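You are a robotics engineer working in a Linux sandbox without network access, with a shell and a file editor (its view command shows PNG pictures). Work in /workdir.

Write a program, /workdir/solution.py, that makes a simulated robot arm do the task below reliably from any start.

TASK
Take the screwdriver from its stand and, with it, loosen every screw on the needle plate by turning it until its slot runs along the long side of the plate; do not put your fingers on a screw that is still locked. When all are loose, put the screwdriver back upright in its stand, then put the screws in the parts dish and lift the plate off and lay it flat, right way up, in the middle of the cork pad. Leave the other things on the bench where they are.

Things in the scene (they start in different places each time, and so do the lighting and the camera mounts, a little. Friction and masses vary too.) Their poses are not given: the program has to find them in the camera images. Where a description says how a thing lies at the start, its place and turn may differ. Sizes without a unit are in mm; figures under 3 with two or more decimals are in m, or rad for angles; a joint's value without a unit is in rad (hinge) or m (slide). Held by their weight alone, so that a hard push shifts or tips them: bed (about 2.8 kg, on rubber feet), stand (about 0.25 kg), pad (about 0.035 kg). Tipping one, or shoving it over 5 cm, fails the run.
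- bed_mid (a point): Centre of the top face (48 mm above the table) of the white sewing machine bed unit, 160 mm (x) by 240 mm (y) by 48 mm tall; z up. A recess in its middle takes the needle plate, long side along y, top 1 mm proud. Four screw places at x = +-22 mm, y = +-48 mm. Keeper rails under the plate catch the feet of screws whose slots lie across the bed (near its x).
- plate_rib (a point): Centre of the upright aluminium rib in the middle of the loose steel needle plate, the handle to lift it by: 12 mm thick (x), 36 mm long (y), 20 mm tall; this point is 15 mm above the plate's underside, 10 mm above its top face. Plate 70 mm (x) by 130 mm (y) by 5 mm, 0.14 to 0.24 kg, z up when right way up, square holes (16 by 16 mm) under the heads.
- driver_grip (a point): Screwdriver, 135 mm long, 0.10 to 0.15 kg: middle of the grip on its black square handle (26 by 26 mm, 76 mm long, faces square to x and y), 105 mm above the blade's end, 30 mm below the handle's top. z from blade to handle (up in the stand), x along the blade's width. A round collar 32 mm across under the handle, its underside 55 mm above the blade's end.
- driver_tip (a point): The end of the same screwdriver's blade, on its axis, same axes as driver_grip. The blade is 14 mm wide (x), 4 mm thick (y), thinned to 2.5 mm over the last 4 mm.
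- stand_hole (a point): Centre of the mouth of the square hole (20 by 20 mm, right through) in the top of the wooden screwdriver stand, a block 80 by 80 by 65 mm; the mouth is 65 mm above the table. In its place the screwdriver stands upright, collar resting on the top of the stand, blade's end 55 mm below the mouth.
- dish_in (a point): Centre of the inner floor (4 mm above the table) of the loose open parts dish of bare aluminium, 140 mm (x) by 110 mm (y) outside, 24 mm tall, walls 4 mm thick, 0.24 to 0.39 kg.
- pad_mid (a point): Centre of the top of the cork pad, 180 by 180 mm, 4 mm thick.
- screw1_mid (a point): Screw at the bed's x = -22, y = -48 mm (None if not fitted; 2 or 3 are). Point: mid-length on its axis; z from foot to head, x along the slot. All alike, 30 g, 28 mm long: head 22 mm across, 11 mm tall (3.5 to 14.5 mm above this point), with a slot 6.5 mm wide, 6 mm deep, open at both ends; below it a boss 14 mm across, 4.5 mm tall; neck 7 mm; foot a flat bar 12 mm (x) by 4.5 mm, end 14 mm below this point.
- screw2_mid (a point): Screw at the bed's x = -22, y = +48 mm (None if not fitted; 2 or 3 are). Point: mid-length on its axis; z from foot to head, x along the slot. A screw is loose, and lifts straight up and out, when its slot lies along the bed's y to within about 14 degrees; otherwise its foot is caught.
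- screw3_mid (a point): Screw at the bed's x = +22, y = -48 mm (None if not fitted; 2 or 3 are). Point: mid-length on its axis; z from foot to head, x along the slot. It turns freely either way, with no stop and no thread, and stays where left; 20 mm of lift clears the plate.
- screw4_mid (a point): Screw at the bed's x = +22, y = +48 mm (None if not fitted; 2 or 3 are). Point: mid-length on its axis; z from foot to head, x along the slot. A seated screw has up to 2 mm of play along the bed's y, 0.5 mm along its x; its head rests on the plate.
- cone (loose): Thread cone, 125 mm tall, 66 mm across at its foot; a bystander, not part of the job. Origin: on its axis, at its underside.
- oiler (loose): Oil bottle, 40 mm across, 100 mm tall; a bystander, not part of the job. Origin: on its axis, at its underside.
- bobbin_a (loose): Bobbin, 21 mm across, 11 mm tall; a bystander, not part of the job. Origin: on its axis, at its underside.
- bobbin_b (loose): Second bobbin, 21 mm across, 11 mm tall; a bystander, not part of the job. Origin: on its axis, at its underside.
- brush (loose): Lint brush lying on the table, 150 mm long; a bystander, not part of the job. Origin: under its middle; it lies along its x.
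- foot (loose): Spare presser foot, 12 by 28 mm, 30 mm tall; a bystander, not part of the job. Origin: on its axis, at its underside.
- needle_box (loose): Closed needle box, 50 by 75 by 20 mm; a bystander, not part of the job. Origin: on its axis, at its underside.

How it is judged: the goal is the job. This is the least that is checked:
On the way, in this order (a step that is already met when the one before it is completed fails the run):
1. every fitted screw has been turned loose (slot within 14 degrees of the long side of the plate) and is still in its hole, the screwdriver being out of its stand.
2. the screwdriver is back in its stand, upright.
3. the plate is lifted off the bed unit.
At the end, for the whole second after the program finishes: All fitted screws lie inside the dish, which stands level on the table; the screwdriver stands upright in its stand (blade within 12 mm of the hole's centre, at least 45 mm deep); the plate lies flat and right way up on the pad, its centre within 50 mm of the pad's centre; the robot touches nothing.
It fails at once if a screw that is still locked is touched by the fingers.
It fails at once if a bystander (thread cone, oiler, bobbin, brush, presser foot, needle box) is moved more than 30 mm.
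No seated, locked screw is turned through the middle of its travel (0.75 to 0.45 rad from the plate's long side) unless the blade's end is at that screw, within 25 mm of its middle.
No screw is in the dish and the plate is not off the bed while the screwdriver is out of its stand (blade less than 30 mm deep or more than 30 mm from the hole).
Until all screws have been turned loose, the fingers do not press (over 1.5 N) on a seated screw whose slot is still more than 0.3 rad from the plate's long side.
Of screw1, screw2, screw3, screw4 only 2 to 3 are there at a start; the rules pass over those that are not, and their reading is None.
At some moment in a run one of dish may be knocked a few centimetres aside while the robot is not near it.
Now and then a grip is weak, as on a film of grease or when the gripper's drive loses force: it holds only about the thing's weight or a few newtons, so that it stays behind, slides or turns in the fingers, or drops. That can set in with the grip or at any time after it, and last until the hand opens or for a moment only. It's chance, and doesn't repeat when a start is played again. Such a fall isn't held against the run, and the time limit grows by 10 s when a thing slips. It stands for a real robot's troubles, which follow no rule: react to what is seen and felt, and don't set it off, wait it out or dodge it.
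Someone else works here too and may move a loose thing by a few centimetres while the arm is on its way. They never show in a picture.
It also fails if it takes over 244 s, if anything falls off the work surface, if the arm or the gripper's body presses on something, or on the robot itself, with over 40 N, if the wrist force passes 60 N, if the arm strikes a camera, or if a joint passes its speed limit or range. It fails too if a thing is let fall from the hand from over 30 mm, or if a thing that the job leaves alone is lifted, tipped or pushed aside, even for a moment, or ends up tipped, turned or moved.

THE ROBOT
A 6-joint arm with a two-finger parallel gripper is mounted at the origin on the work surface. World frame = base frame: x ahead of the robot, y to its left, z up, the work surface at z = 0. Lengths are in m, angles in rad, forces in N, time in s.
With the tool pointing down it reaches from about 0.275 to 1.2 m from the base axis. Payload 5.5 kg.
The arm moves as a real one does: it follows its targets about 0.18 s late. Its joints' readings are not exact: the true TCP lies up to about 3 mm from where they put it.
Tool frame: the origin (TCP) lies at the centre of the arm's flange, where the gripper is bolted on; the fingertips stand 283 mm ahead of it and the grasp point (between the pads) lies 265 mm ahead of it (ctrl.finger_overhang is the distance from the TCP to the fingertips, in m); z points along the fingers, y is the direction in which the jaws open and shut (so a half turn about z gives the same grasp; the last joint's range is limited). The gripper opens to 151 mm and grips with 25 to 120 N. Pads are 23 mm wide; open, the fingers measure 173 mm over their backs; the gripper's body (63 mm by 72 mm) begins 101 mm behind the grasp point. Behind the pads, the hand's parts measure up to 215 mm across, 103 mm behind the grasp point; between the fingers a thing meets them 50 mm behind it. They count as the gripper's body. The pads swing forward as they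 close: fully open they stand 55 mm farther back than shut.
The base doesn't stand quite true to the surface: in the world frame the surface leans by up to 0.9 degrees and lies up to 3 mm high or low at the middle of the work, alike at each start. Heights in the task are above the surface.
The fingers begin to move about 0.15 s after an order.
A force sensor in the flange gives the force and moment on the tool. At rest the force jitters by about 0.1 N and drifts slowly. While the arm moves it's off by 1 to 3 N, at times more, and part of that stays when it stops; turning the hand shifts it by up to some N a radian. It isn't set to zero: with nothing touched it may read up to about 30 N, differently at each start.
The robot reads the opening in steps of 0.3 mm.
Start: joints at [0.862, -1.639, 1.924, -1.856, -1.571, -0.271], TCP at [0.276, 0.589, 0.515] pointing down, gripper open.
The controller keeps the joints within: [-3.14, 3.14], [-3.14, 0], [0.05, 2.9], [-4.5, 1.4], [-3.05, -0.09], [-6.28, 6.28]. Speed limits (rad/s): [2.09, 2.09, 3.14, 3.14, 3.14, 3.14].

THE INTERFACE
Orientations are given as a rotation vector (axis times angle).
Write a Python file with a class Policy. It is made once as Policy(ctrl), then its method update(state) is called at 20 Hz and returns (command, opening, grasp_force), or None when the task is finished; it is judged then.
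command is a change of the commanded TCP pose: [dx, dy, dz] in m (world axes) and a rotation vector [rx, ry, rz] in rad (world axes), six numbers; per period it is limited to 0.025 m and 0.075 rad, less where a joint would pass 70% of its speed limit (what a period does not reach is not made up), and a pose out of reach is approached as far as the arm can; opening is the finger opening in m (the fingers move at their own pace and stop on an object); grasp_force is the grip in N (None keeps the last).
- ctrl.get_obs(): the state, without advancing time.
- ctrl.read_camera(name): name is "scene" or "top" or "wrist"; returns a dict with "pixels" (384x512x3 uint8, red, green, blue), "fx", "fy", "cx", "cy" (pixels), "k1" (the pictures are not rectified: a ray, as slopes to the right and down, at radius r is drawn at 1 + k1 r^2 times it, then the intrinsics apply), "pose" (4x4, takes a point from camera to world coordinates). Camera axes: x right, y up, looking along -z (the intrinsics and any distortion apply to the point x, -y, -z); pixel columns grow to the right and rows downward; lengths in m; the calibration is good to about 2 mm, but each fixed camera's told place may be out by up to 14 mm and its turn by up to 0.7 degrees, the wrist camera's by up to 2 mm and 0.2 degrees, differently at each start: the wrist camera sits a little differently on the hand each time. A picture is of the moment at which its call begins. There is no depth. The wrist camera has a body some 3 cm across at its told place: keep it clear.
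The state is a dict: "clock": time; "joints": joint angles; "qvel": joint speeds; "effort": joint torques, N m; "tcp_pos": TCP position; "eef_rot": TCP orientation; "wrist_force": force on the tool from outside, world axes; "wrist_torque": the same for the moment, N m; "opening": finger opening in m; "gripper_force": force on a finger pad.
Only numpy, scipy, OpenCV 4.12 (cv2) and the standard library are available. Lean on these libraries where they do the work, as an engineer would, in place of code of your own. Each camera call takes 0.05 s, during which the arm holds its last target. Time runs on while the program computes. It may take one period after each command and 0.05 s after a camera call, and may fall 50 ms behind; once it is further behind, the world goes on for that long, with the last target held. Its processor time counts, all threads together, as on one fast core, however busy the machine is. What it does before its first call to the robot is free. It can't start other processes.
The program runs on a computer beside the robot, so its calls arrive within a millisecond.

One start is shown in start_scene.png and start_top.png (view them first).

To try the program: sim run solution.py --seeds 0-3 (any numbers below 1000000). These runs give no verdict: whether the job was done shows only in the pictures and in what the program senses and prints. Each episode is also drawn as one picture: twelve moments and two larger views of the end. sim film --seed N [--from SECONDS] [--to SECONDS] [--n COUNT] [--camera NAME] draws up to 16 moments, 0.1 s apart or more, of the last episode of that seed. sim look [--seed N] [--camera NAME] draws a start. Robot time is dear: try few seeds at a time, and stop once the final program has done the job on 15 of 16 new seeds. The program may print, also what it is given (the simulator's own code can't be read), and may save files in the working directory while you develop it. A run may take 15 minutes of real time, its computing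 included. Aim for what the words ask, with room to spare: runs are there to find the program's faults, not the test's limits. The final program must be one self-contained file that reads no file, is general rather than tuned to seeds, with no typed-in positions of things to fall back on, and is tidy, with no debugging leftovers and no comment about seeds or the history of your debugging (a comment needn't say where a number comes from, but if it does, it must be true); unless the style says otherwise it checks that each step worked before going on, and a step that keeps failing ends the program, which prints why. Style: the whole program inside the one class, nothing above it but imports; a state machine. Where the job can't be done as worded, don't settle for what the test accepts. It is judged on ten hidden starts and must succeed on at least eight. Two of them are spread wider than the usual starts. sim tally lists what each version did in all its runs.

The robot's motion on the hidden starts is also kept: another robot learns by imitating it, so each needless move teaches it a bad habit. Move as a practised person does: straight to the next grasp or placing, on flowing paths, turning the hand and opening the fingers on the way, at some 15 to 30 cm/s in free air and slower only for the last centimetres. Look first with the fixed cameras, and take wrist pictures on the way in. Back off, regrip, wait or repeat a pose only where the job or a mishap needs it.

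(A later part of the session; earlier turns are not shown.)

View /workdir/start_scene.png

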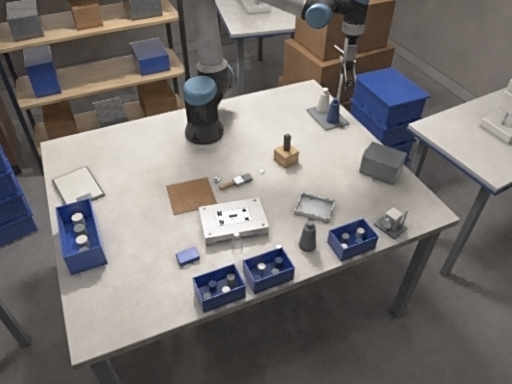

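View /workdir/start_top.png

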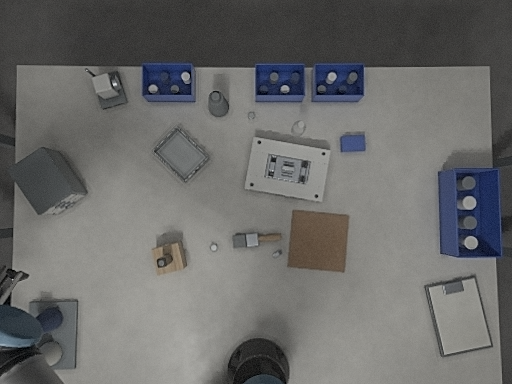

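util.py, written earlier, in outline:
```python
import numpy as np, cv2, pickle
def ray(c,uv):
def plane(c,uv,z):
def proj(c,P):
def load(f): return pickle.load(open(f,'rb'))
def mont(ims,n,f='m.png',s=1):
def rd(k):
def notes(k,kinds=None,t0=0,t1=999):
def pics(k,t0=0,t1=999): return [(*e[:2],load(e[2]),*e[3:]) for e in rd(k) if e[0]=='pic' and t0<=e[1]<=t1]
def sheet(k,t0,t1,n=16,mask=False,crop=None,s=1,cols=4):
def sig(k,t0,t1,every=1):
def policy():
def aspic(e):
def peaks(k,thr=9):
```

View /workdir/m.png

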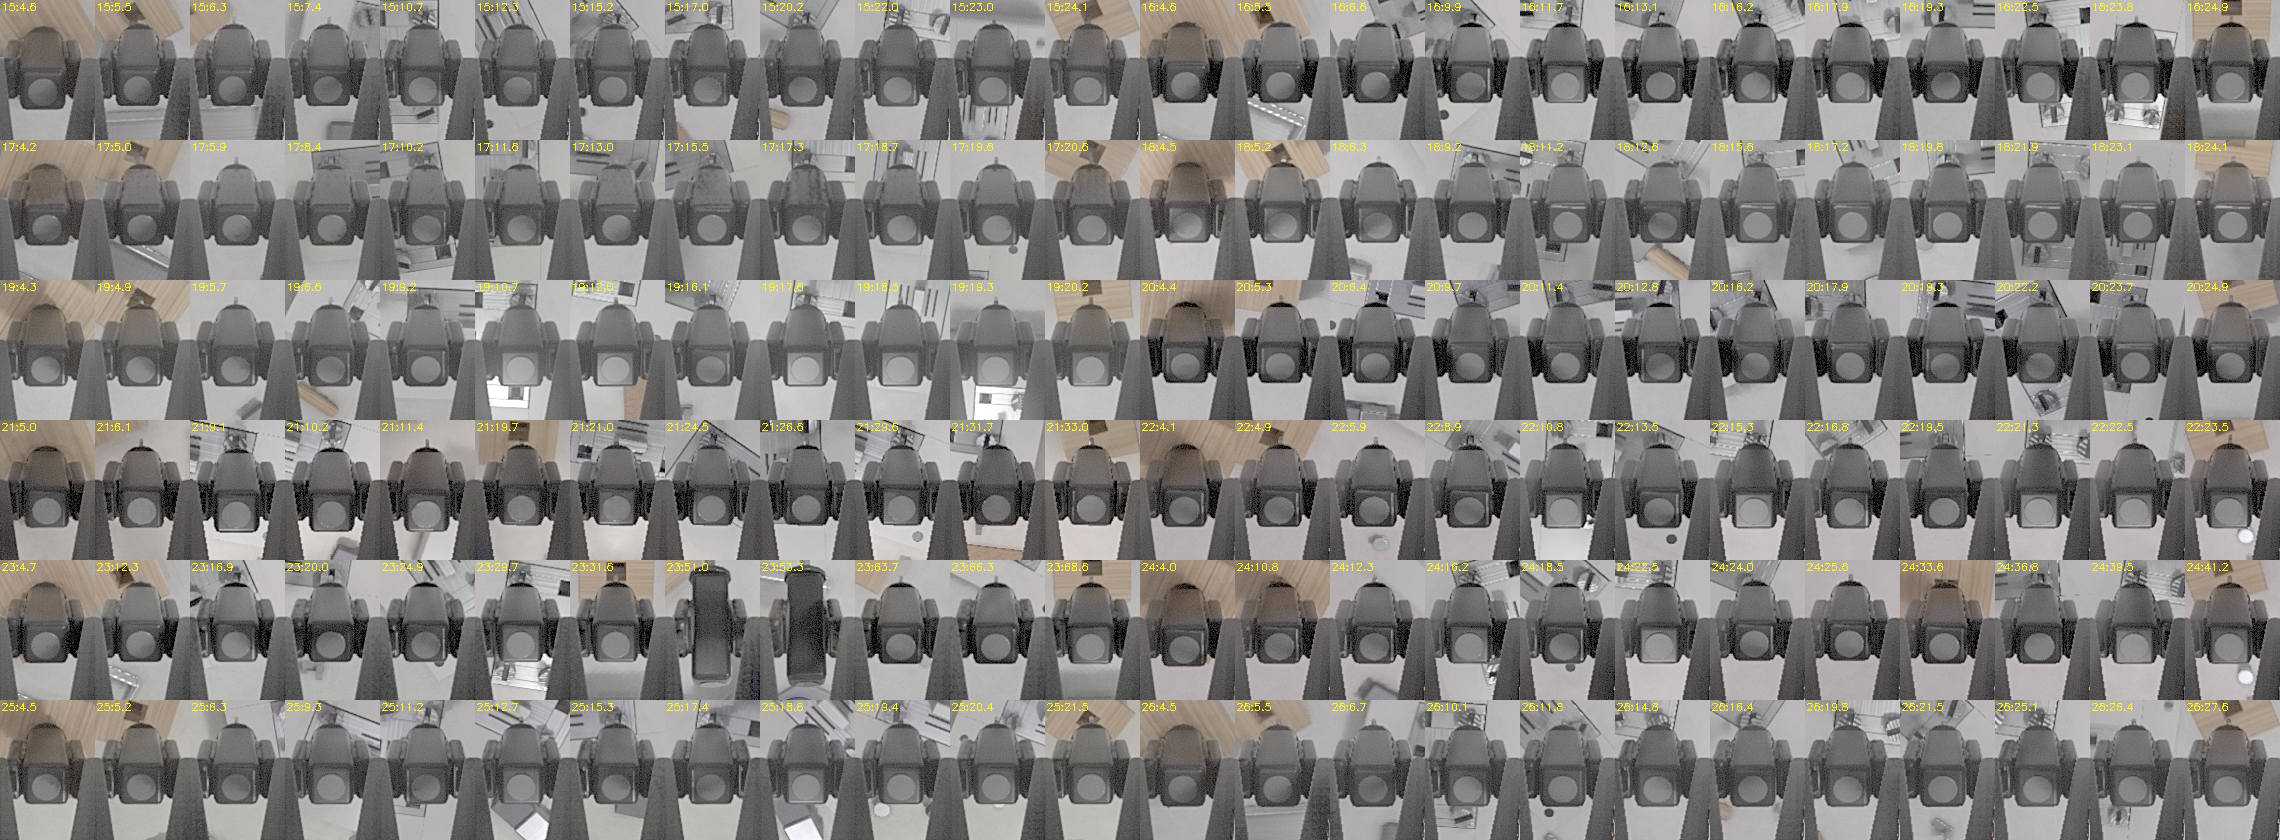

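```bash
cd /workdir && cat > t10.py <<'E'
from util import *
import types,sys,time
from types import SimpleNamespace as NS
from scipy.ndimage import gaussian_filter1d
P=policy()
def disc(P,pic,R=0.0095,dy=0,swing=0.):
    slides=np.arange(-0.02,0.0451,0.0005); a=np.linspace(0,2*np.pi,40,endpoint=False)
    L=[]
    for r in (R-0.0007,R+0.0007):
        ring=np.c_[r*np.cos(a),r*np.sin(a)+dy,np.full(40,-0.029)]
        pts=P.in_hand((ring+slides[:,None,None]*[0,0,1]).reshape(-1,3),0,swing)
        L.append(np.log(P.brightness(P.sample(pic,P.seen_frame(pic,'fingers',pts).reshape(len(slides),40,3),True)[0])+10))
    sc=np.clip(L[0]-L[1],-0.15,0.15).mean(1)
    sc=gaussian_filter1d(sc,1)
    i=sc.argmax(); o=sc[np.abs(slides-slides[i])>0.004].max()
    return slides[i],sc[i],o
np.set_printoptions(precision=3,suppress=True,linewidth=250)
if __name__=='__main__':
  for k in (19,20,25):
    E=[e for e in rd(k) if e[0]=='pic' and e[4]=='driver' and 'wrist' in e[2]][::15]
    for R in (0.0085,0.009,0.0095,0.01,0.0105):
      out=[]
      for e in E:
        pic=NS(**load(e[2]));P.x=e[3];out.append(disc(P,pic,R))
      print(k,R,np.mean(out,0))
  for k in range(15,27):
    E=[e for e in rd(k) if e[0]=='pic' and e[4]=='driver' and 'wrist' in e[2]];out=[]
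    for e in E:
        pic=NS(**load(e[2]));P.x=e[3];out.append(disc(P,pic,0.009))
    out=np.array(out);print(k,(out[::3,0]*1000).round(1),'min',out[:,1].min(),'margin',(out[:,1]-out[:,2]).min())
E
python t10.py
```

```text
Traceback (most recent call last):
  File "/workdir/t10.py", line 24, in <module>
    pic=NS(**load(e[2]));P.x=e[3];out.append(disc(P,pic,R))
                                             ~~~~^^^^^^^^^
  File "/workdir/t10.py", line 12, in disc
    L.append(np.log(P.brightness(P.sample(pic,P.seen_frame(pic,'fingers',pts).reshape(len(slides),40,3),True)[0])+10))
                                 ~~~~~~~~^^^^^^^^^^^^^^^^^^^^^^^^^^^^^^^^^^^^^^^^^^^^^^^^^^^^^^^^^^^^^^^^^^^^
  File "/workdir/solution.py", line 943, in sample
    where = self.project(picture, points, on_hand=on_hand).astype(np.float32)
            ~~~~~~~~~~~~^^^^^^^^^^^^^^^^^^^^^^^^^^^^^^^^^^
  File "/workdir/solution.py", line 935, in project
    axes, place = self.eye(picture, x, on_hand)
                  ~~~~~~~~^^^^^^^^^^^^^^^^^^^^^
  File "/workdir/solution.py", line 925, in eye
    return cv2.Rodrigues(-trail * picture.spin)[0] @ axes, place - trail * picture.velocity
                                  ^^^^^^^^^^^^
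AttributeError: 'types.SimpleNamespace' object has no attribute 'spin'
```

```bash
cd /workdir && sed -i 's/pic=NS(\*\*load(e\[2\]));P.x=e\[3\]/pic=NS(**{"spin":np.zeros(3),"velocity":np.zeros(3),**load(e[2])});P.x[:9]=e[3][:9]/' t10.py && python t10.py
```

```text
19 0.0085 [-0.004  0.105  0.045]
19 0.009 [-0.     0.07   0.055]
19 0.0095 [-0.003  0.076  0.067]
19 0.01 [-0.005  0.081  0.069]
19 0.0105 [-0.005  0.083  0.068]
20 0.0085 [-0.004  0.131  0.046]
20 0.009 [-0.002  0.064  0.037]
20 0.0095 [-0.004  0.067  0.056]
20 0.01 [-0.006  0.082  0.07 ]
20 0.0105 [0.001 0.082 0.067]
25 0.0085 [-0.003  0.112  0.046]
25 0.009 [0.    0.068 0.042]
25 0.0095 [0.001 0.079 0.054]
25 0.01 [-0.003  0.079  0.064]
25 0.0105 [-0.003  0.075  0.069]
15 [-9.  -8.5  0.   0.  -1.5 -1.  -1.5 -2.  -2.5 -2.  -2.  -2.  -1.5 -2.  -2.  -1.5 -2.  -2.  -1.5 -1.5 -2.  -2.  -1.5 -1.5 -2.  -1.5] min 0.05657297000288963 margin 0.0004952028393745422
16 [ -2.   -3.5  -2.   -2.   -2.   -2.   -2.   -1.5   1.    1.    0.5  -2.   -2.   -2.   -2.    1.    1.   -2.5  -2.   -1.5  -2.    0.   -7.5 -11.5   0.5  -7.5] min 0.0469834990799427 margin 0.0014367401599884033
17 [-3.  -3.  -2.  -3.  -3.  -3.5 -3.5 -2.  -1.   0.  -0.5 -1.5 -2.5 -3.5 -3.  -3.  -3.5 -2.   0.  -1.   0.   0.  -0.5 -0.5] min 0.061007387936115265 margin 0.006238602101802826
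18 [  2.5   3.    2.    2.5 -17.5   3.   -0.5  -1.   -1.   -1.   -1.5  -1.5  -1.5  -1.   -1.   -1.   -1.5  -1.   -1.5  -1.5  -2.   -1.   -1.   -1.   -1.   -1. ] min 0.057021286338567734 margin 0.0009721890091896057
19 [-2.5 -0.5 -0.5  0.  -1.   0.5  8.5 -3.   0.   0.5  0.5  0.5  1.   0.   1.   1.   0.5  0.5  0.5  0. ] min 0.03373658284544945 margin 0.0029321089386940002
20 [  0.    0.    2.5   3.    0.5   0.    2.5  -3.5  -3.5  -4.   -7.    0.    0.  -20.   -1.   -3.5  -3.5  -3.5   0.    0.5   0.5  -0.5  -3.5  -3.5  -3.5  -3.5  -3.5] min 0.03729766607284546 margin 1.1473894119262695e-06
21 [-4.  -3.5 -1.5 -2.5 -1.  -6.  -6.  -5.5 -6.  -6.5 -6.5 -6.  -5.5  1.5  1.   1.5  1.5  2.   0.5  2.   4.5  1.5  1.   4.   1.5  1.5  1.5  2.   2.   2.   2.5  1.5  2. ] min 0.03705379739403725 margin 0.0025984719395637512
22 [ -5.5  -7.   45.   -6.5 -11.5  -5.5  -7.   -4.5  -3.   -3.  -11.5  42.   -4.   -3.5  -2.5  -5.   -9.   -3.   41.5  -5.   -3.5  -3.5  -3.5  -3.   -4. ] min 0.03243720531463623 margin 8.79429280757904e-05
23 [ -2.    2.   16.    0.    0.   -0.5  -0.5  -1.   -1.   -1.    2.5   2.    2.    2.   -1.   -0.5   2.5   2.    2.   -1.    3.   -1.5  -1.   -1.    2.    2.    2.   -6.5  -6.  -16.5  28.5  22.  -16.5 -18.  -17.5 -18.   33.5  33.5  32.5  40.   32.5
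   3.5   1.5   0.5   1.    3.5   1.    3.    1.5   3.5   1.    0.5   0.   -8. ] min 0.02187223732471466 margin 2.0802021026611328e-05
24 [-6.5 -2.  12.5 -2.  -2.  -2.  -2.  -2.  -2.  -1.5 -2.   3.   3.   1.  -2.5 -2.5  2.5  2.5  1.5  1.5  1.   1.   1.5  1.5  1.5  1.5  2.  -2.5 -2.5 -2.5 -2.5 -2.5 -2.   1.   2.   3.5  2.   1.5  0.5] min 0.03827715292572975 margin 0.002009272575378418
25 [ 0.5  1.  -0.5 -2.5 -1.5  0.   1.   0.   0.5  0.5  0.   0.5  0.5  0.   0.5  0.5  0.   0.5  0.5  0.5  0.5  0.5  0.5  0.5  0.5] min 0.02594928815960884 margin 0.0028496142476797104
26 [-4.  -4.5 -6.5 -6.5 -5.  -5.5 -5.5 -2.  -2.5 -2.5 -1.5 -5.5 -1.5 -2.  -2.5  1.  -1.5 -6.  -2.  -3.  -2.  -5.5 -4.  -1.5 -2.  -2.  -2.  -2.  -1.5 -2. ] min 0.04252751171588898 margin 0.00016149133443832397
```

```bash
cd /workdir && sed -i 's/(0.0085,0.009,0.0095,0.01,0.0105)/(0.0072,0.0075,0.0078,0.008,0.0082,0.0085)/; s/disc(P,pic,0.009)/disc(P,pic,0.008)/' t10.py && python t10.py
```

```text
19 0.0072 [-0.003  0.124  0.059]
19 0.0075 [-0.003  0.135  0.053]
19 0.0078 [-0.003  0.128  0.045]
19 0.008 [-0.004  0.119  0.045]
19 0.0082 [-0.004  0.114  0.043]
19 0.0085 [-0.004  0.105  0.045]
20 0.0072 [-0.004  0.14   0.064]
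20 0.0075 [-0.004  0.149  0.056]
20 0.0078 [-0.004  0.15   0.051]
20 0.008 [-0.004  0.15   0.049]
20 0.0082 [-0.004  0.149  0.045]
20 0.0085 [-0.004  0.131  0.046]
25 0.0072 [-0.003  0.12   0.054]
25 0.0075 [-0.003  0.145  0.047]
25 0.0078 [-0.003  0.149  0.043]
25 0.008 [-0.003  0.148  0.041]
25 0.0082 [-0.003  0.143  0.043]
25 0.0085 [-0.003  0.112  0.046]
15 [-9.5 -9.5 -5.5 -5.5 -5.5 -5.5 -6.5 -6.  -6.5 -6.  -6.5 -6.5 -6.  -5.5 -6.  -6.5 -6.  -5.5 -5.5 -5.5 -6.  -6.5 -6.  -6.  -6.  -6. ] min 0.08774661272764206 margin 0.03937901556491852
16 [-1.5 -1.5 -1.5 -1.5 -1.5 -1.5 -1.5 -2.5 -2.  -2.  -2.5 -2.5 -2.  -2.  -2.5 -2.  -2.  -2.5 -2.5 -1.5 -2.  -2.5 -2.  -2.  -2.  -2. ] min 0.13366854190826416 margin 0.0636533573269844
17 [-3.  -3.  -3.  -3.5 -3.  -3.  -3.  -3.  -3.5 -3.5 -3.5 -3.5 -3.5 -3.  -3.  -3.  -3.5 -3.  -3.  -3.5 -3.5 -3.5 -3.5 -3.5] min 0.14347949624061584 margin 0.08726096153259277
18 [-1.5 -2.  -2.  -1.5 -1.5 -1.  -1.  -1.  -0.5 -0.5 -0.5 -1.  -1.  -1.  -0.5 -0.5 -0.5 -1.  -1.  -1.  -1.  -0.5 -0.5 -0.5 -0.5 -0.5] min 0.14378167688846588 margin 0.07656166702508926
19 [-3.5 -3.5 -3.5 -3.5 -3.5 -3.5 -3.5 -3.  -3.5 -3.5 -3.5 -3.5 -3.5 -3.5 -3.5 -5.  -3.5 -3.5 -3.  -3. ] min 0.06888163089752197 margin 0.023984167724847794
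20 [-4.  -4.  -4.  -4.  -4.  -3.5 -4.  -3.5 -3.5 -3.  -3.5 -4.  -3.5 -3.5 -3.5 -3.5 -3.  -3.5 -3.5 -4.  -4.  -3.5 -3.5 -3.5 -3.5 -3.5 -3.5] min 0.14872236549854279 margin 0.060560472309589386
21 [-5.  -5.  -5.  -5.  -4.5 -9.  -9.  -9.  -9.  -9.  -8.5 -8.5 -8.5 -1.5 -2.  -1.5 -1.5 -2.  -2.  -2.  -2.  -2.  -1.5 -2.  -2.  -2.  -2.  -2.  -2.  -1.5 -1.5 -1.5 -1.5] min 0.10171567648649216 margin 0.039673417806625366
22 [ -6.5  -6.5  -6.5  -7.   -7.   -6.5  -7.   -8.  -10.   -8.5  -8.   -8.   -8.  -10.5 -10.5  -8.5  -8.   -8.   -8.   -8.5 -10.  -10.  -10.   -9.   -8. ] min 0.06421267241239548 margin 0.02033432200551033
23 [ -1.5   2.5  16.5  -0.5  -0.5  -0.5  -0.5  -0.5  -1.   -1.   -1.   -0.5  -1.   -1.5  -1.   -0.5  -1.   -0.5  -0.5  -1.5  -1.   -1.   -1.   -1.5  -0.5  -0.5  -1.   -1.   -1.   -1.   -9.5  -8.  -17.5 -20.  -20.  -13.   -8.5   1.5   4.   -7.5  -8.5
  -3.5  -3.5  -3.5  -3.   -3.   -3.   -3.   -3.   -3.   -3.   -3.   -3.   -3. ] min 0.03964623063802719 margin 0.0006006062030792236
24 [-6.  -2.  12.5 -2.  -2.  -2.  -2.  -2.  -2.  -2.  -2.5 -1.  -1.5 -2.  -2.5 -2.5 -1.5 -1.5 -2.5  1.   1.   1.5  1.   1.5  1.5  1.5  1.5 -2.5 -2.5 -2.5 -2.5 -2.5 -2.5 -3.  -1.5 -2.  -1.5 -1.5 -2. ] min 0.08419483155012131 margin 0.033234208822250366
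25 [-3.  -3.  -3.  -3.  -3.  -3.  -3.  -3.  -3.5 -3.5 -3.5 -3.  -3.5 -3.5 -3.  -3.5 -3.5 -3.  -2.5 -3.  -3.  -3.  -3.  -3.  -3. ] min 0.10253464430570602 margin 0.03348951041698456
26 [-5.5 -5.5 -5.5 -5.  -5.5 -5.  -5.  -5.5 -6.  -6.  -5.5 -5.5 -5.5 -5.5 -5.5 -5.  -5.5 -5.5 -5.5 -5.5 -5.5 -5.  -5.5 -5.5 -5.5 -5.5 -5.5 -5.5 -5.5 -5.5] min 0.11652975529432297 margin 0.06304391846060753
```

```bash
cd /workdir && python -c "
from util import *
sheet(25,25.5,37,12,s=.8)"
```

View /workdir/m.png

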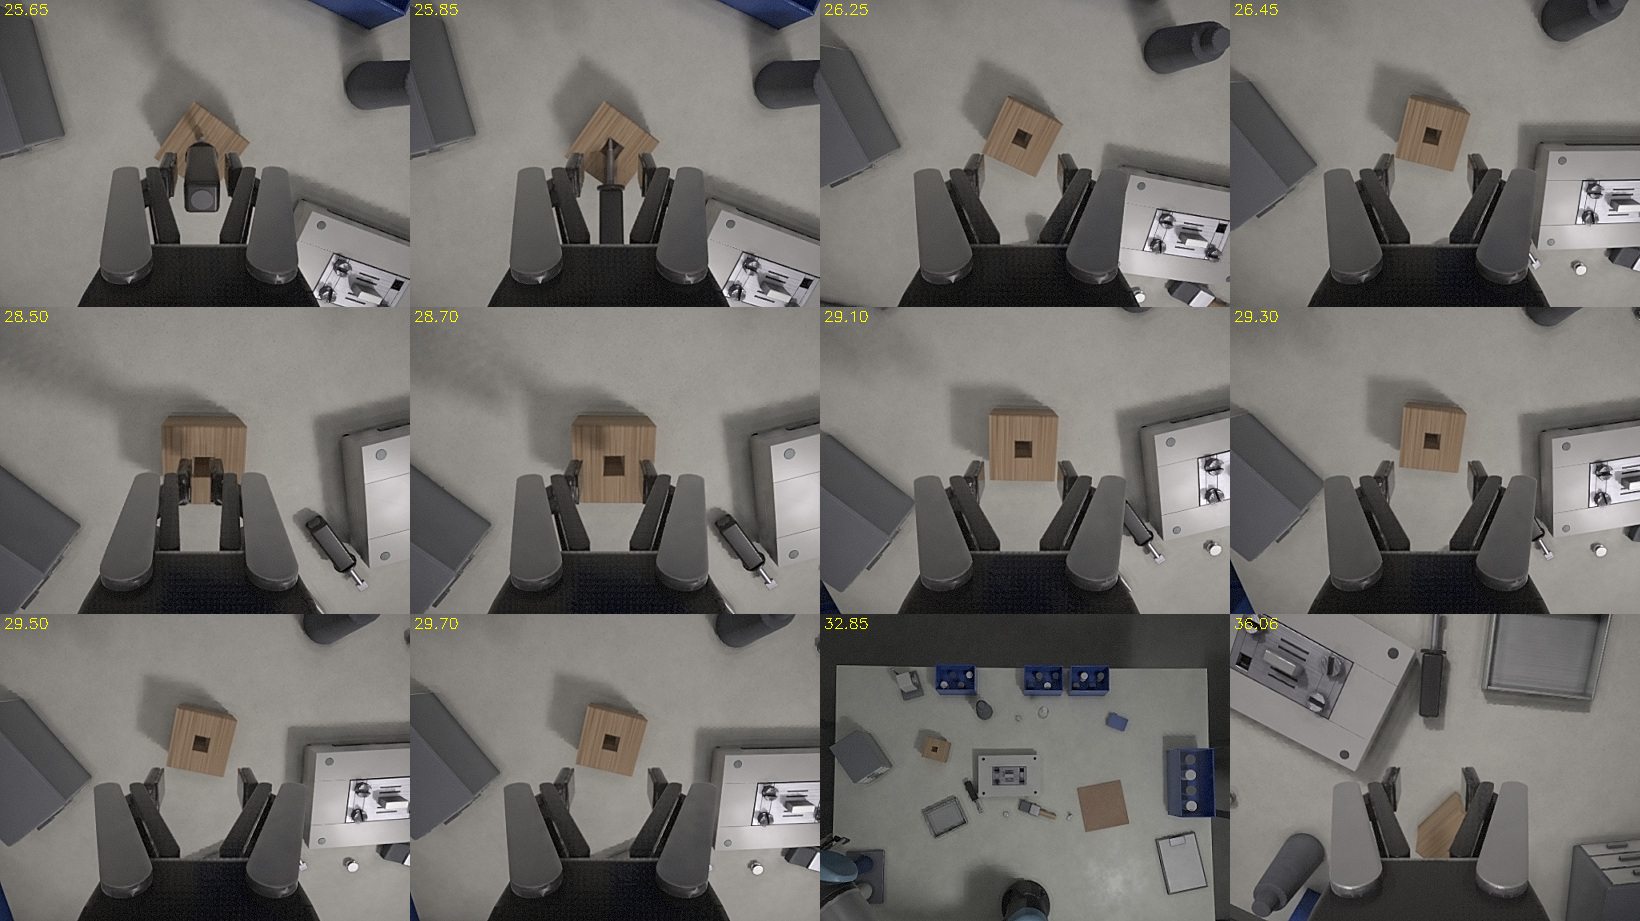

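```bash
cd /workdir && python -c "
from util import *
sig(25,37.5,40,4); print(); notes(26,['seat','state','grip','dish','slot','blade']); sig(26,55.2,57.2,1); notes(26,['place'],5,12)"
```

```text
37.51 take_fallen_driver aim [447.3 215.1  71.4 205.9] err [ 2.3  1.2 44.2  0.1] F [ 15.8 -14.8   5.5] op 50.0 gf 0.0 cpu 0
37.71 take_fallen_driver aim [447.3 215.1  48.8 205.9] err [ 0.5  0.2 28.   0. ] F [ 16.3 -14.3   5.3] op 50.0 gf 0.0 cpu 0
37.91 take_fallen_driver aim [447.3 215.1  48.4 205.9] err [-0.2 -0.   5.4  0. ] F [ 15.8 -15.    4.6] op 50.0 gf 0.0 cpu 0
38.11 take_fallen_driver aim [447.3 215.1  48.4 205.9] err [-0.1  0.   0.7  0. ] F [ 16.2 -15.    5.8] op 50.0 gf 0.0 cpu 0
38.31 take_fallen_driver aim [447.3 215.1  48.4 205.9] err [-0.1  0.   0.1  0. ] F [ 15.9 -15.    5.9] op 50.0 gf 0.0 cpu 0
38.51 take_fallen_driver aim [447.3 215.1  48.4 205.9] err [-0.  0. -0.  0.] F [ 15.7 -14.7   6.1] op 50.0 gf 0.0 cpu 0
38.71 take_fallen_driver aim [447.3 215.1  45.5 205.9] err [0.  0.  2.6 0. ] F [ 15.4 -15.    6.1] op 50.0 gf 0.0 cpu 0
38.91 take_fallen_driver aim [447.3 215.1  41.6 205.9] err [0. 0. 4. 0.] F [ 15.1 -15.2   5.8] op 50.0 gf 0.0 cpu 0
39.11 take_fallen_driver aim [447.3 215.1  37.7 205.9] err [ 0.   0.   4.2 -0. ] F [ 15.  -14.2   8.7] op 50.0 gf 1.2 cpu 0
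39.31 take_fallen_driver aim [447.3 215.1  41.9 205.9] err [ 0.1  0.2 -1.3 -0. ] F [ 15.2 -12.1  10.1] op 50.0 gf 2.5 cpu 0
39.51 take_fallen_driver aim [447.3 215.1  41.9 205.9] err [ 0.   0.  -0.3  0. ] F [ 15.4 -15.8   5.5] op 27.6 gf 0.0 cpu 0
39.71 take_fallen_driver aim [447.3 215.1  41.9 205.9] err [ 0.   0.  -0.1  0. ] F [ 15.2 -15.5   5.7] op 0.0 gf 0.0 cpu 0
39.91 take_fallen_driver aim [447.3 215.1  41.9 205.9] err [ 0.   0.  -0.1 -0. ] F [ 15.3 -15.4   5.6] op 0.0 gf 0.0 cpu 0

0.05 state survey
0.71 state take_driver
4.51 grip 0.025284
4.61 state bring_driver
7.06 blade -0.3728175433016352 False [0.   0.72 0.23 0.11 0.09 0.33 0.35]
7.06 state seat_blade
8.61 seat True -0.001679905990794761
8.66 state turn_screw
12.11 state seat_blade
13.01 seat True 0.002604241612372604
13.06 state turn_screw
16.71 state seat_blade
18.01 seat True -0.0034967274773058735
18.06 state turn_screw
21.86 state seat_blade
23.26 seat True -0.0036567285825590545
23.31 state turn_screw
25.16 state return_driver
29.91 state take_screw
32.71 slot 1.53657127473513 [-0.0005  0.0001]
33.91 grip 0.019403999999999998
33.91 state place_screw
37.66 dish False 1.1499999999999986 3.75
37.91 state take_screw
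40.41 slot 1.5415318279949157 [-0.0007  0.0001]
41.61 grip 0.019403999999999998
41.61 state place_screw
44.86 dish False 1.0499999999999972 3.25
45.11 state take_screw
47.61 slot 1.5379331479003875 [-0.0003  0.    ]
48.86 grip 0.019403999999999998
48.86 state place_screw
49.06 state check_plate
50.41 state take_screw
51.06 slot 1.5692857613012516 [ 0. -0.]
52.26 grip 0.01911
52.26 state place_screw
55.86 dish False 1.0 3.6000000000000014
56.51 grip 0.019992
56.76 state take_plate
60.66 grip 0.009996
60.66 state place_plate
65.71 state None
55.21 place_screw aim [352.1 359.9  44.7  77.3] err [0.  0.4 9.  0. ] F [-3.2 -2.   6. ] op 19.1 gf 6.4 cpu 0
55.26 place_screw aim [352.1 359.9  42.8  77.3] err [0.  0.3 8.7 0. ] F [-3.3 -2.7  5.3] op 19.1 gf 6.4 cpu 0
55.31 place_screw aim [352.1 359.9  40.9  77.3] err [0.  0.2 8.6 0. ] F [-3.3 -2.3  5.5] op 19.1 gf 6.4 cpu 0
55.36 place_screw aim [352.1 359.9  39.   77.3] err [ 0.   0.1  8.5 -0. ] F [-3.2 -2.1  6.1] op 19.1 gf 6.4 cpu 0
55.41 place_screw aim [352.1 359.9  37.1  77.3] err [ 0.   0.1  8.5 -0. ] F [-3.  -1.9  5.4] op 19.1 gf 6.4 cpu 0
55.46 place_screw aim [352.1 359.9  35.1  77.3] err [0.  0.  8.5 0. ] F [-3.2 -2.3  5.3] op 19.1 gf 6.4 cpu 0
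55.51 place_screw aim [352.1 359.9  33.2  77.3] err [0.  0.  8.5 0. ] F [-3.5 -2.1  5.6] op 19.1 gf 6.4 cpu 0
55.56 place_screw aim [352.1 359.9  31.3  77.3] err [0.  0.  8.5 0. ] F [-3.3 -2.4  5.9] op 19.1 gf 6.4 cpu 0
55.61 place_screw aim [352.1 359.9  30.   77.3] err [ 0.   0.   7.9 -0. ] F [-3.1 -2.7  5.7] op 19.1 gf 6.4 cpu 0
55.66 place_screw aim [352.1 359.9  29.4  77.3] err [-0.   0.   6.5  0. ] F [-3.2 -2.5  5.4] op 19.1 gf 6.4 cpu 0
55.71 place_screw aim [352.1 359.9  29.4  77.3] err [-0.  -0.   4.7  0. ] F [-3.2 -2.5  5.6] op 19.1 gf 6.4 cpu 0
55.76 place_screw aim [352.1 359.9  29.4  77.3] err [-0.1 -0.   3.1 -0. ] F [-3.2 -2.5  5.3] op 19.1 gf 6.4 cpu 0
55.81 place_screw aim [352.1 359.9  29.4  77.3] err [-0.1 -0.   2.  -0. ] F [-2.8 -2.1  5.3] op 19.1 gf 6.4 cpu 0
55.86 place_screw aim [352.1 359.9  29.4  77.3] err [-0.1 -0.1  1.2 -0. ] F [-3.4 -2.3  5.5] op 19.1 gf 6.4 cpu 0
55.91 place_screw aim [352.1 359.9  29.4  77.3] err [-0.  -0.   0.7 -0. ] F [-4.  -2.   9.3] op 19.1 gf 7.2 cpu 0
55.96 place_screw aim [352.1 359.9  29.4  77.3] err [0.1 0.1 0.5 0. ] F [-3.8 -2.   7.7] op 19.1 gf 6.7 cpu 0
56.01 place_screw aim [352.1 359.9  29.4  77.3] err [0.1 0.1 0.4 0. ] F [-4.  -2.1  7.8] op 19.1 gf 6.8 cpu 0
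56.06 place_screw aim [352.1 359.9  29.4  77.3] err [0.1 0.  0.2 0. ] F [-3.3 -2.3  6.4] op 25.3 gf 5.8 cpu 0
56.11 place_screw aim [352.1 359.9  29.4  77.3] err [0.  0.  0.1 0. ] F [-3.7 -2.1  6. ] op 33.2 gf 4.1 cpu 0
56.16 place_screw aim [352.1 359.9  29.4  77.3] err [-0.   0.   0.1 -0. ] F [-3.5 -2.1  6.2] op 39.4 gf 0.0 cpu 0
56.21 place_screw aim [352.1 359.9  29.4  77.3] err [-0.  0.  0.  0.] F [-3.4 -1.9  5.9] op 40.0 gf 0.0 cpu 0
56.26 place_screw aim [352.1 359.9  29.4  77.3] err [-0. -0.  0.  0.] F [-3.  -2.1  6.3] op 40.0 gf 0.0 cpu 0
56.31 place_screw aim [352.1 359.9  29.4  77.3] err [-0.  0.  0.  0.] F [-3.6 -1.8  6.1] op 33.5 gf 0.1 cpu 0
56.36 place_screw aim [352.1 359.9  29.4  77.3] err [-0.  0.  0.  0.] F [-3.7 -1.7  6. ] op 25.6 gf 0.1 cpu 0
56.41 place_screw aim [352.1 359.9  29.4  77.3] err [0. 0. 0. 0.] F [-3.6 -2.3  7.9] op 20.3 gf 1.5 cpu 0
56.46 place_screw aim [352.1 359.9  29.4  77.3] err [0.1 0.1 0.1 0. ] F [-3.7 -2.2  7.6] op 20.0 gf 2.2 cpu 0
56.51 place_screw aim [352.1 359.9  29.4  77.3] err [0.1 0.1 0.1 0. ] F [-3.5 -2.3  7.5] op 20.0 gf 2.2 cpu 0
56.56 place_screw aim [352.1 359.9  29.4  77.3] err [0.1 0.1 0.1 0. ] F [-3.7 -2.2  7.5] op 20.0 gf 2.2 cpu 0
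56.61 place_screw aim [352.1 359.9  29.4  77.3] err [0.1 0.1 0.1 0. ] F [-3.7 -2.   7.6] op 20.0 gf 2.2 cpu 0
56.66 place_screw aim [352.1 359.9  29.4  77.3] err [0.1 0.1 0.1 0. ] F [-3.5 -2.   7.7] op 20.0 gf 2.2 cpu 0
56.71 place_screw aim [352.1 359.9  29.4  77.3] err [0. 0. 0. 0.] F [-3.4 -2.   6.1] op 26.5 gf 0.0 cpu 0
56.76 take_plate aim [352.1 359.9  30.6  77.3] err [ 0.   0.  -1.2  0. ] F [-3.4 -1.8  6.2] op 34.4 gf 0.0 cpu 0
56.81 take_plate aim [352.1 359.9  34.1  77.3] err [-0.   0.  -4.7  0. ] F [-3.3 -1.9  6.1] op 42.3 gf 0.0 cpu 0
56.86 take_plate aim [352.1 359.9  39.7  77.3] err [ -0.1  -0.  -10.2  -0. ] F [-3.5 -2.3  5.8] op 50.3 gf 0.0 cpu 0
56.91 take_plate aim [352.1 359.9  47.3  77.3] err [ -0.1  -0.1 -16.9  -0. ] F [-3.2 -2.6  5.2] op 58.2 gf 0.0 cpu 0
56.96 take_plate aim [352.2 359.9  56.4  77.3] err [ -0.2  -0.1 -24.   -0. ] F [-3.  -2.5  4.3] op 53.5 gf 0.0 cpu 1
57.01 take_plate aim [352.5 359.1  66.7  77.3] err [ -0.6   0.7 -30.9  -0. ] F [-3.1 -2.1  4.3] op 45.6 gf 0.0 cpu 1
57.06 take_plate aim [353.2 357.1  77.7  77.3] err [ -1.3   2.7 -36.8  -0. ] F [-3.8 -2.3  4.3] op 37.6 gf 0.0 cpu 0
57.11 take_plate aim [354.4 354.   88.9  77.3] err [ -2.4   5.7 -41.3  -0. ] F [-3.8 -1.5  5.2] op 33.2 gf 0.0 cpu 0
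57.16 take_plate aim [356.1 349.7  99.8  77.3] err [ -3.7   9.5 -44.2   0. ] F [-3.2 -1.9  4.4] op 32.9 gf 0.0 cpu 0
5.96 place [0.022 0.048] 0.28 3.32 0.52 0.07 1.5
6.11 place [-0.022 -0.048] 0.645 3.51 0.31 -0.06 1.5
6.11 place [ 0.022 -0.048] 0.626 3.06 0.39 0.02 1.4
6.11 place [0.022 0.048] 0.601 1.52 0.38 0.18 1.6
6.26 place [0.022 0.048] 0.487 1.47 0.38 0.15 1.9
6.56 place [0.022 0.048] 0.526 0.87 0.62 0.0 1.9
6.71 place [0.022 0.048] 0.414 1.02 0.64 0.14 1.8
6.86 place [0.022 0.048] 0.545 -0.73 0.65 -0.12 1.8
11.26 place [0.022 0.048] 1.537 0.47 0.88 -0.03 1.3
11.46 place [0.022 0.048] 1.55 0.55 0.84 -0.09 1.5
11.66 place [0.022 0.048] 1.527 0.57 0.8 -0.12 1.5
11.86 place [0.022 0.048] 1.535 0.73 0.77 -0.1 1.4
```

```bash
cd /workdir && python -c "
from util import *
sheet(26,5.9,12.2,20,mask=True,s=.75,cols=5); notes(26,['place','refine'],6,17); sig(26,48.3,49.4)"
```

View /workdir/m.png

```text
6.11 refine bed 30 26 26 0.1 2.5
6.11 place [-0.022 -0.048] 0.645 3.51 0.31 -0.06 1.5
6.11 place [ 0.022 -0.048] 0.626 3.06 0.39 0.02 1.4
6.11 place [0.022 0.048] 0.601 1.52 0.38 0.18 1.6
6.26 refine bed 36 31 30 0.22 9.0
6.26 place [0.022 0.048] 0.487 1.47 0.38 0.15 1.9
6.41 refine bed 36 31 29 0.34 12.1
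6.56 refine bed 33 27 27 0.21 8.0
6.56 place [0.022 0.048] 0.526 0.87 0.62 0.0 1.9
6.71 refine bed 27 20 20 0.27 4.6
6.71 place [0.022 0.048] 0.414 1.02 0.64 0.14 1.8
6.86 refine bed 21 16 16 0.13 2.7
6.86 place [0.022 0.048] 0.545 -0.73 0.65 -0.12 1.8
7.01 refine bed 16 16 16 0.16 2.1
8.66 refine bed 13 13 13 0.07 2.5
8.96 refine bed 13 13 13 0.13 2.6
9.26 refine bed 17 17 16 0.12 2.4
9.56 refine bed 12 12 12 0.2 2.8
9.86 refine bed 16 16 16 0.19 3.4
10.16 refine bed 14 14 14 0.2 3.0
10.46 refine bed 14 14 14 0.25 3.5
10.66 refine bed 15 15 15 0.16 2.1
10.86 refine bed 15 15 15 0.1 1.2
11.06 refine bed 16 16 16 0.14 1.6
11.26 refine bed 18 18 17 0.19 2.5
11.26 place [0.022 0.048] 1.537 0.47 0.88 -0.03 1.3
11.46 refine bed 19 19 18 0.17 2.7
11.46 place [0.022 0.048] 1.55 0.55 0.84 -0.09 1.5
11.66 refine bed 24 24 23 0.15 3.3
11.66 place [0.022 0.048] 1.527 0.57 0.8 -0.12 1.5
11.86 refine bed 30 30 29 0.17 4.3
11.86 place [0.022 0.048] 1.535 0.73 0.77 -0.1 1.4
12.06 refine bed 31 31 31 0.12 3.2
12.06 place [0.022 0.048] 1.527 0.76 0.72 -0.1 1.0
13.06 refine bed 32 32 32 0.16 4.8
13.06 place [0.022 0.048] 1.531 0.7 0.76 -0.13 0.0
13.36 refine bed 32 32 32 0.15 3.5
13.36 place [0.022 0.048] 1.535 0.59 0.76 -0.12 0.5
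13.66 refine bed 32 32 30 0.11 3.5
13.66 place [0.022 0.048] 1.502 0.57 0.67 -0.09 1.3
13.96 refine bed 24 24 23 0.08 1.5
13.96 place [0.022 0.048] 1.462 0.14 0.64 -0.04 1.6
14.26 refine bed 24 23 23 0.09 1.5
14.26 place [0.022 0.048] 1.534 0.38 0.69 -0.06 1.3
14.56 refine bed 23 23 23 0.09 1.4
14.56 place [-0.022 -0.048] 0.333 0.06 0.88 -0.04 0.2
14.56 place [0.022 0.048] 1.539 0.66 0.85 -0.08 0.5
14.86 refine bed 24 24 24 0.08 1.6
14.86 place [-0.022 -0.048] 0.322 0.16 0.87 -0.18 0.1
14.86 place [0.022 0.048] 1.539 0.71 0.84 -0.09 0.0
15.06 refine bed 24 24 24 0.07 1.5
15.06 place [-0.022 -0.048] 0.338 0.1 0.85 -0.11 0.3
15.06 place [0.022 0.048] 1.539 0.7 0.85 -0.14 0.2
15.26 refine bed 25 25 25 0.09 2.2
15.26 place [-0.022 -0.048] 0.332 -0.03 0.86 -0.1 0.4
15.26 place [0.022 0.048] 1.535 0.73 0.85 -0.08 0.5
15.46 refine bed 25 25 25 0.1 1.7
15.46 place [-0.022 -0.048] 0.337 -0.09 0.85 -0.09 0.6
15.46 place [0.022 0.048] 1.518 0.67 0.79 -0.04 0.8
15.66 refine bed 24 24 23 0.09 1.4
15.66 place [0.022 0.048] 1.538 0.69 0.77 -0.01 0.9
15.86 refine bed 28 28 28 0.13 2.8
15.86 place [0.022 0.048] 1.551 0.74 0.75 0.01 1.1
16.06 refine bed 29 29 28 0.13 3.2
16.06 place [ 0.022 -0.048] 0.433 -0.03 0.89 -0.03 0.7
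16.06 place [0.022 0.048] 1.542 0.65 0.71 0.0 1.1
16.26 refine bed 31 31 30 0.12 3.2
16.26 place [ 0.022 -0.048] 0.435 0.03 0.87 -0.02 0.7
16.26 place [0.022 0.048] 1.525 0.71 0.67 -0.0 1.1
16.46 refine bed 33 33 33 0.14 3.1
16.46 place [ 0.022 -0.048] 0.437 0.04 0.88 0.06 0.6
16.46 place [0.022 0.048] 1.534 0.67 0.66 -0.01 0.9
16.66 refine bed 36 36 36 0.11 2.6
16.66 place [ 0.022 -0.048] 0.435 -0.03 1.04 -0.06 0.3
16.66 place [0.022 0.048] 1.523 0.54 0.66 0.02 0.7
48.31 take_screw aim [468.7 -68.2  53.   77.5] err [-0.   0.   4.1  0. ] F [-3.1 -2.5  5.4] op 32.9 gf 0.0 cpu 0
48.36 take_screw aim [468.7 -68.2  53.   77.5] err [-0.   0.   2.8 -0. ] F [-3.2 -2.2  5.2] op 32.9 gf 0.0 cpu 0
48.41 take_screw aim [468.7 -68.2  53.   77.5] err [-0.1  0.   1.7 -0. ] F [-3.4 -2.1  5.5] op 32.9 gf 0.0 cpu 0
48.46 take_screw aim [468.7 -68.2  53.   77.5] err [-0.1  0.   1.1 -0. ] F [-3.5 -2.5  5.6] op 32.9 gf 0.0 cpu 0
48.51 take_screw aim [468.7 -68.2  53.   77.5] err [-0.1  0.   0.6  0. ] F [-3.3 -2.7  5.6] op 32.9 gf 0.0 cpu 1
48.56 take_screw aim [468.7 -68.2  53.   77.5] err [-0.   0.   0.4 -0. ] F [-3.6 -2.5  6.1] op 32.9 gf 0.0 cpu 1
48.61 take_screw aim [468.7 -68.2  53.   77.5] err [-0.   0.   0.2  0. ] F [-3.6 -2.4  5.9] op 32.9 gf 0.0 cpu 0
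48.66 take_screw aim [468.7 -68.2  53.   77.5] err [-0.   0.   0.1  0. ] F [-3.8 -2.4  6. ] op 32.9 gf 0.0 cpu 0
48.71 take_screw aim [468.7 -68.2  53.   77.5] err [-0.   0.   0.1  0. ] F [-3.7 -2.3  6. ] op 26.8 gf 0.0 cpu 0
48.76 take_screw aim [468.7 -68.2  53.   77.5] err [-0.  0.  0.  0.] F [-5.6 -1.9 10.3] op 20.0 gf 9.0 cpu 0
48.81 take_screw aim [468.7 -68.2  53.   77.5] err [ 0.  -0.   0.1  0. ] F [-5.9 -1.5 10.7] op 19.4 gf 11.8 cpu 0
48.86 place_screw aim [468.7 -68.2  54.2  77.5] err [ 0.  -0.  -1.1  0. ] F [-5.9 -1.3 10.6] op 19.4 gf 11.9 cpu 1
48.91 place_screw aim [468.7 -68.2  57.7  77.5] err [ 0.  -0.  -4.6  0. ] F [-6.  -1.5 10.3] op 19.4 gf 11.8 cpu 0
48.96 place_screw aim [468.7 -68.2  63.4  77.5] err [ -0.1   0.  -10.1   0. ] F [-4.7 -2.   7.1] op 19.4 gf 11.6 cpu 0
49.01 place_screw aim [468.7 -68.2  71.   77.5] err [ -0.3   0.1 -17.   -0. ] F [-5.3 -1.8  3.9] op 19.1 gf 18.3 cpu 0
49.06 check_plate aim [468.7 -68.2  80.   77.5] err [ -0.4   0.2 -24.1  -0. ] F [-3.7 -2.4  4.5] op 19.1 gf 0.1 cpu 0
49.11 check_plate aim [468.7 -68.2  87.7  77.5] err [ -0.3   0.2 -28.3  -0. ] F [-3.2 -2.   4.3] op 19.1 gf 0.0 cpu 0
49.16 check_plate aim [468.7 -68.2  92.5  77.5] err [ -0.2   0.1 -27.9  -0. ] F [-2.3 -2.3  3.9] op 19.1 gf 0.0 cpu 1
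49.21 check_plate aim [468.7 -68.2  97.4  77.5] err [ -0.1   0.  -26.6  -0. ] F [-2.2 -2.3  4.9] op 19.1 gf 0.0 cpu 1
49.26 check_plate aim [468.7 -68.2 102.3  77.5] err [  0.1  -0.1 -25.   -0. ] F [-2.1 -2.6  5.2] op 25.3 gf 0.0 cpu 0
49.31 check_plate aim [468.8 -68.3 106.6  77.5] err [  0.1   0.  -23.2   0. ] F [-3.1 -2.9  5.3] op 32.3 gf 0.0 cpu 0
49.36 check_plate aim [470.2 -69.5 109.6  77.5] err [ -1.3   1.2 -20.5   0. ] F [-3.5 -2.4  5.8] op 32.9 gf 0.0 cpu 0
```

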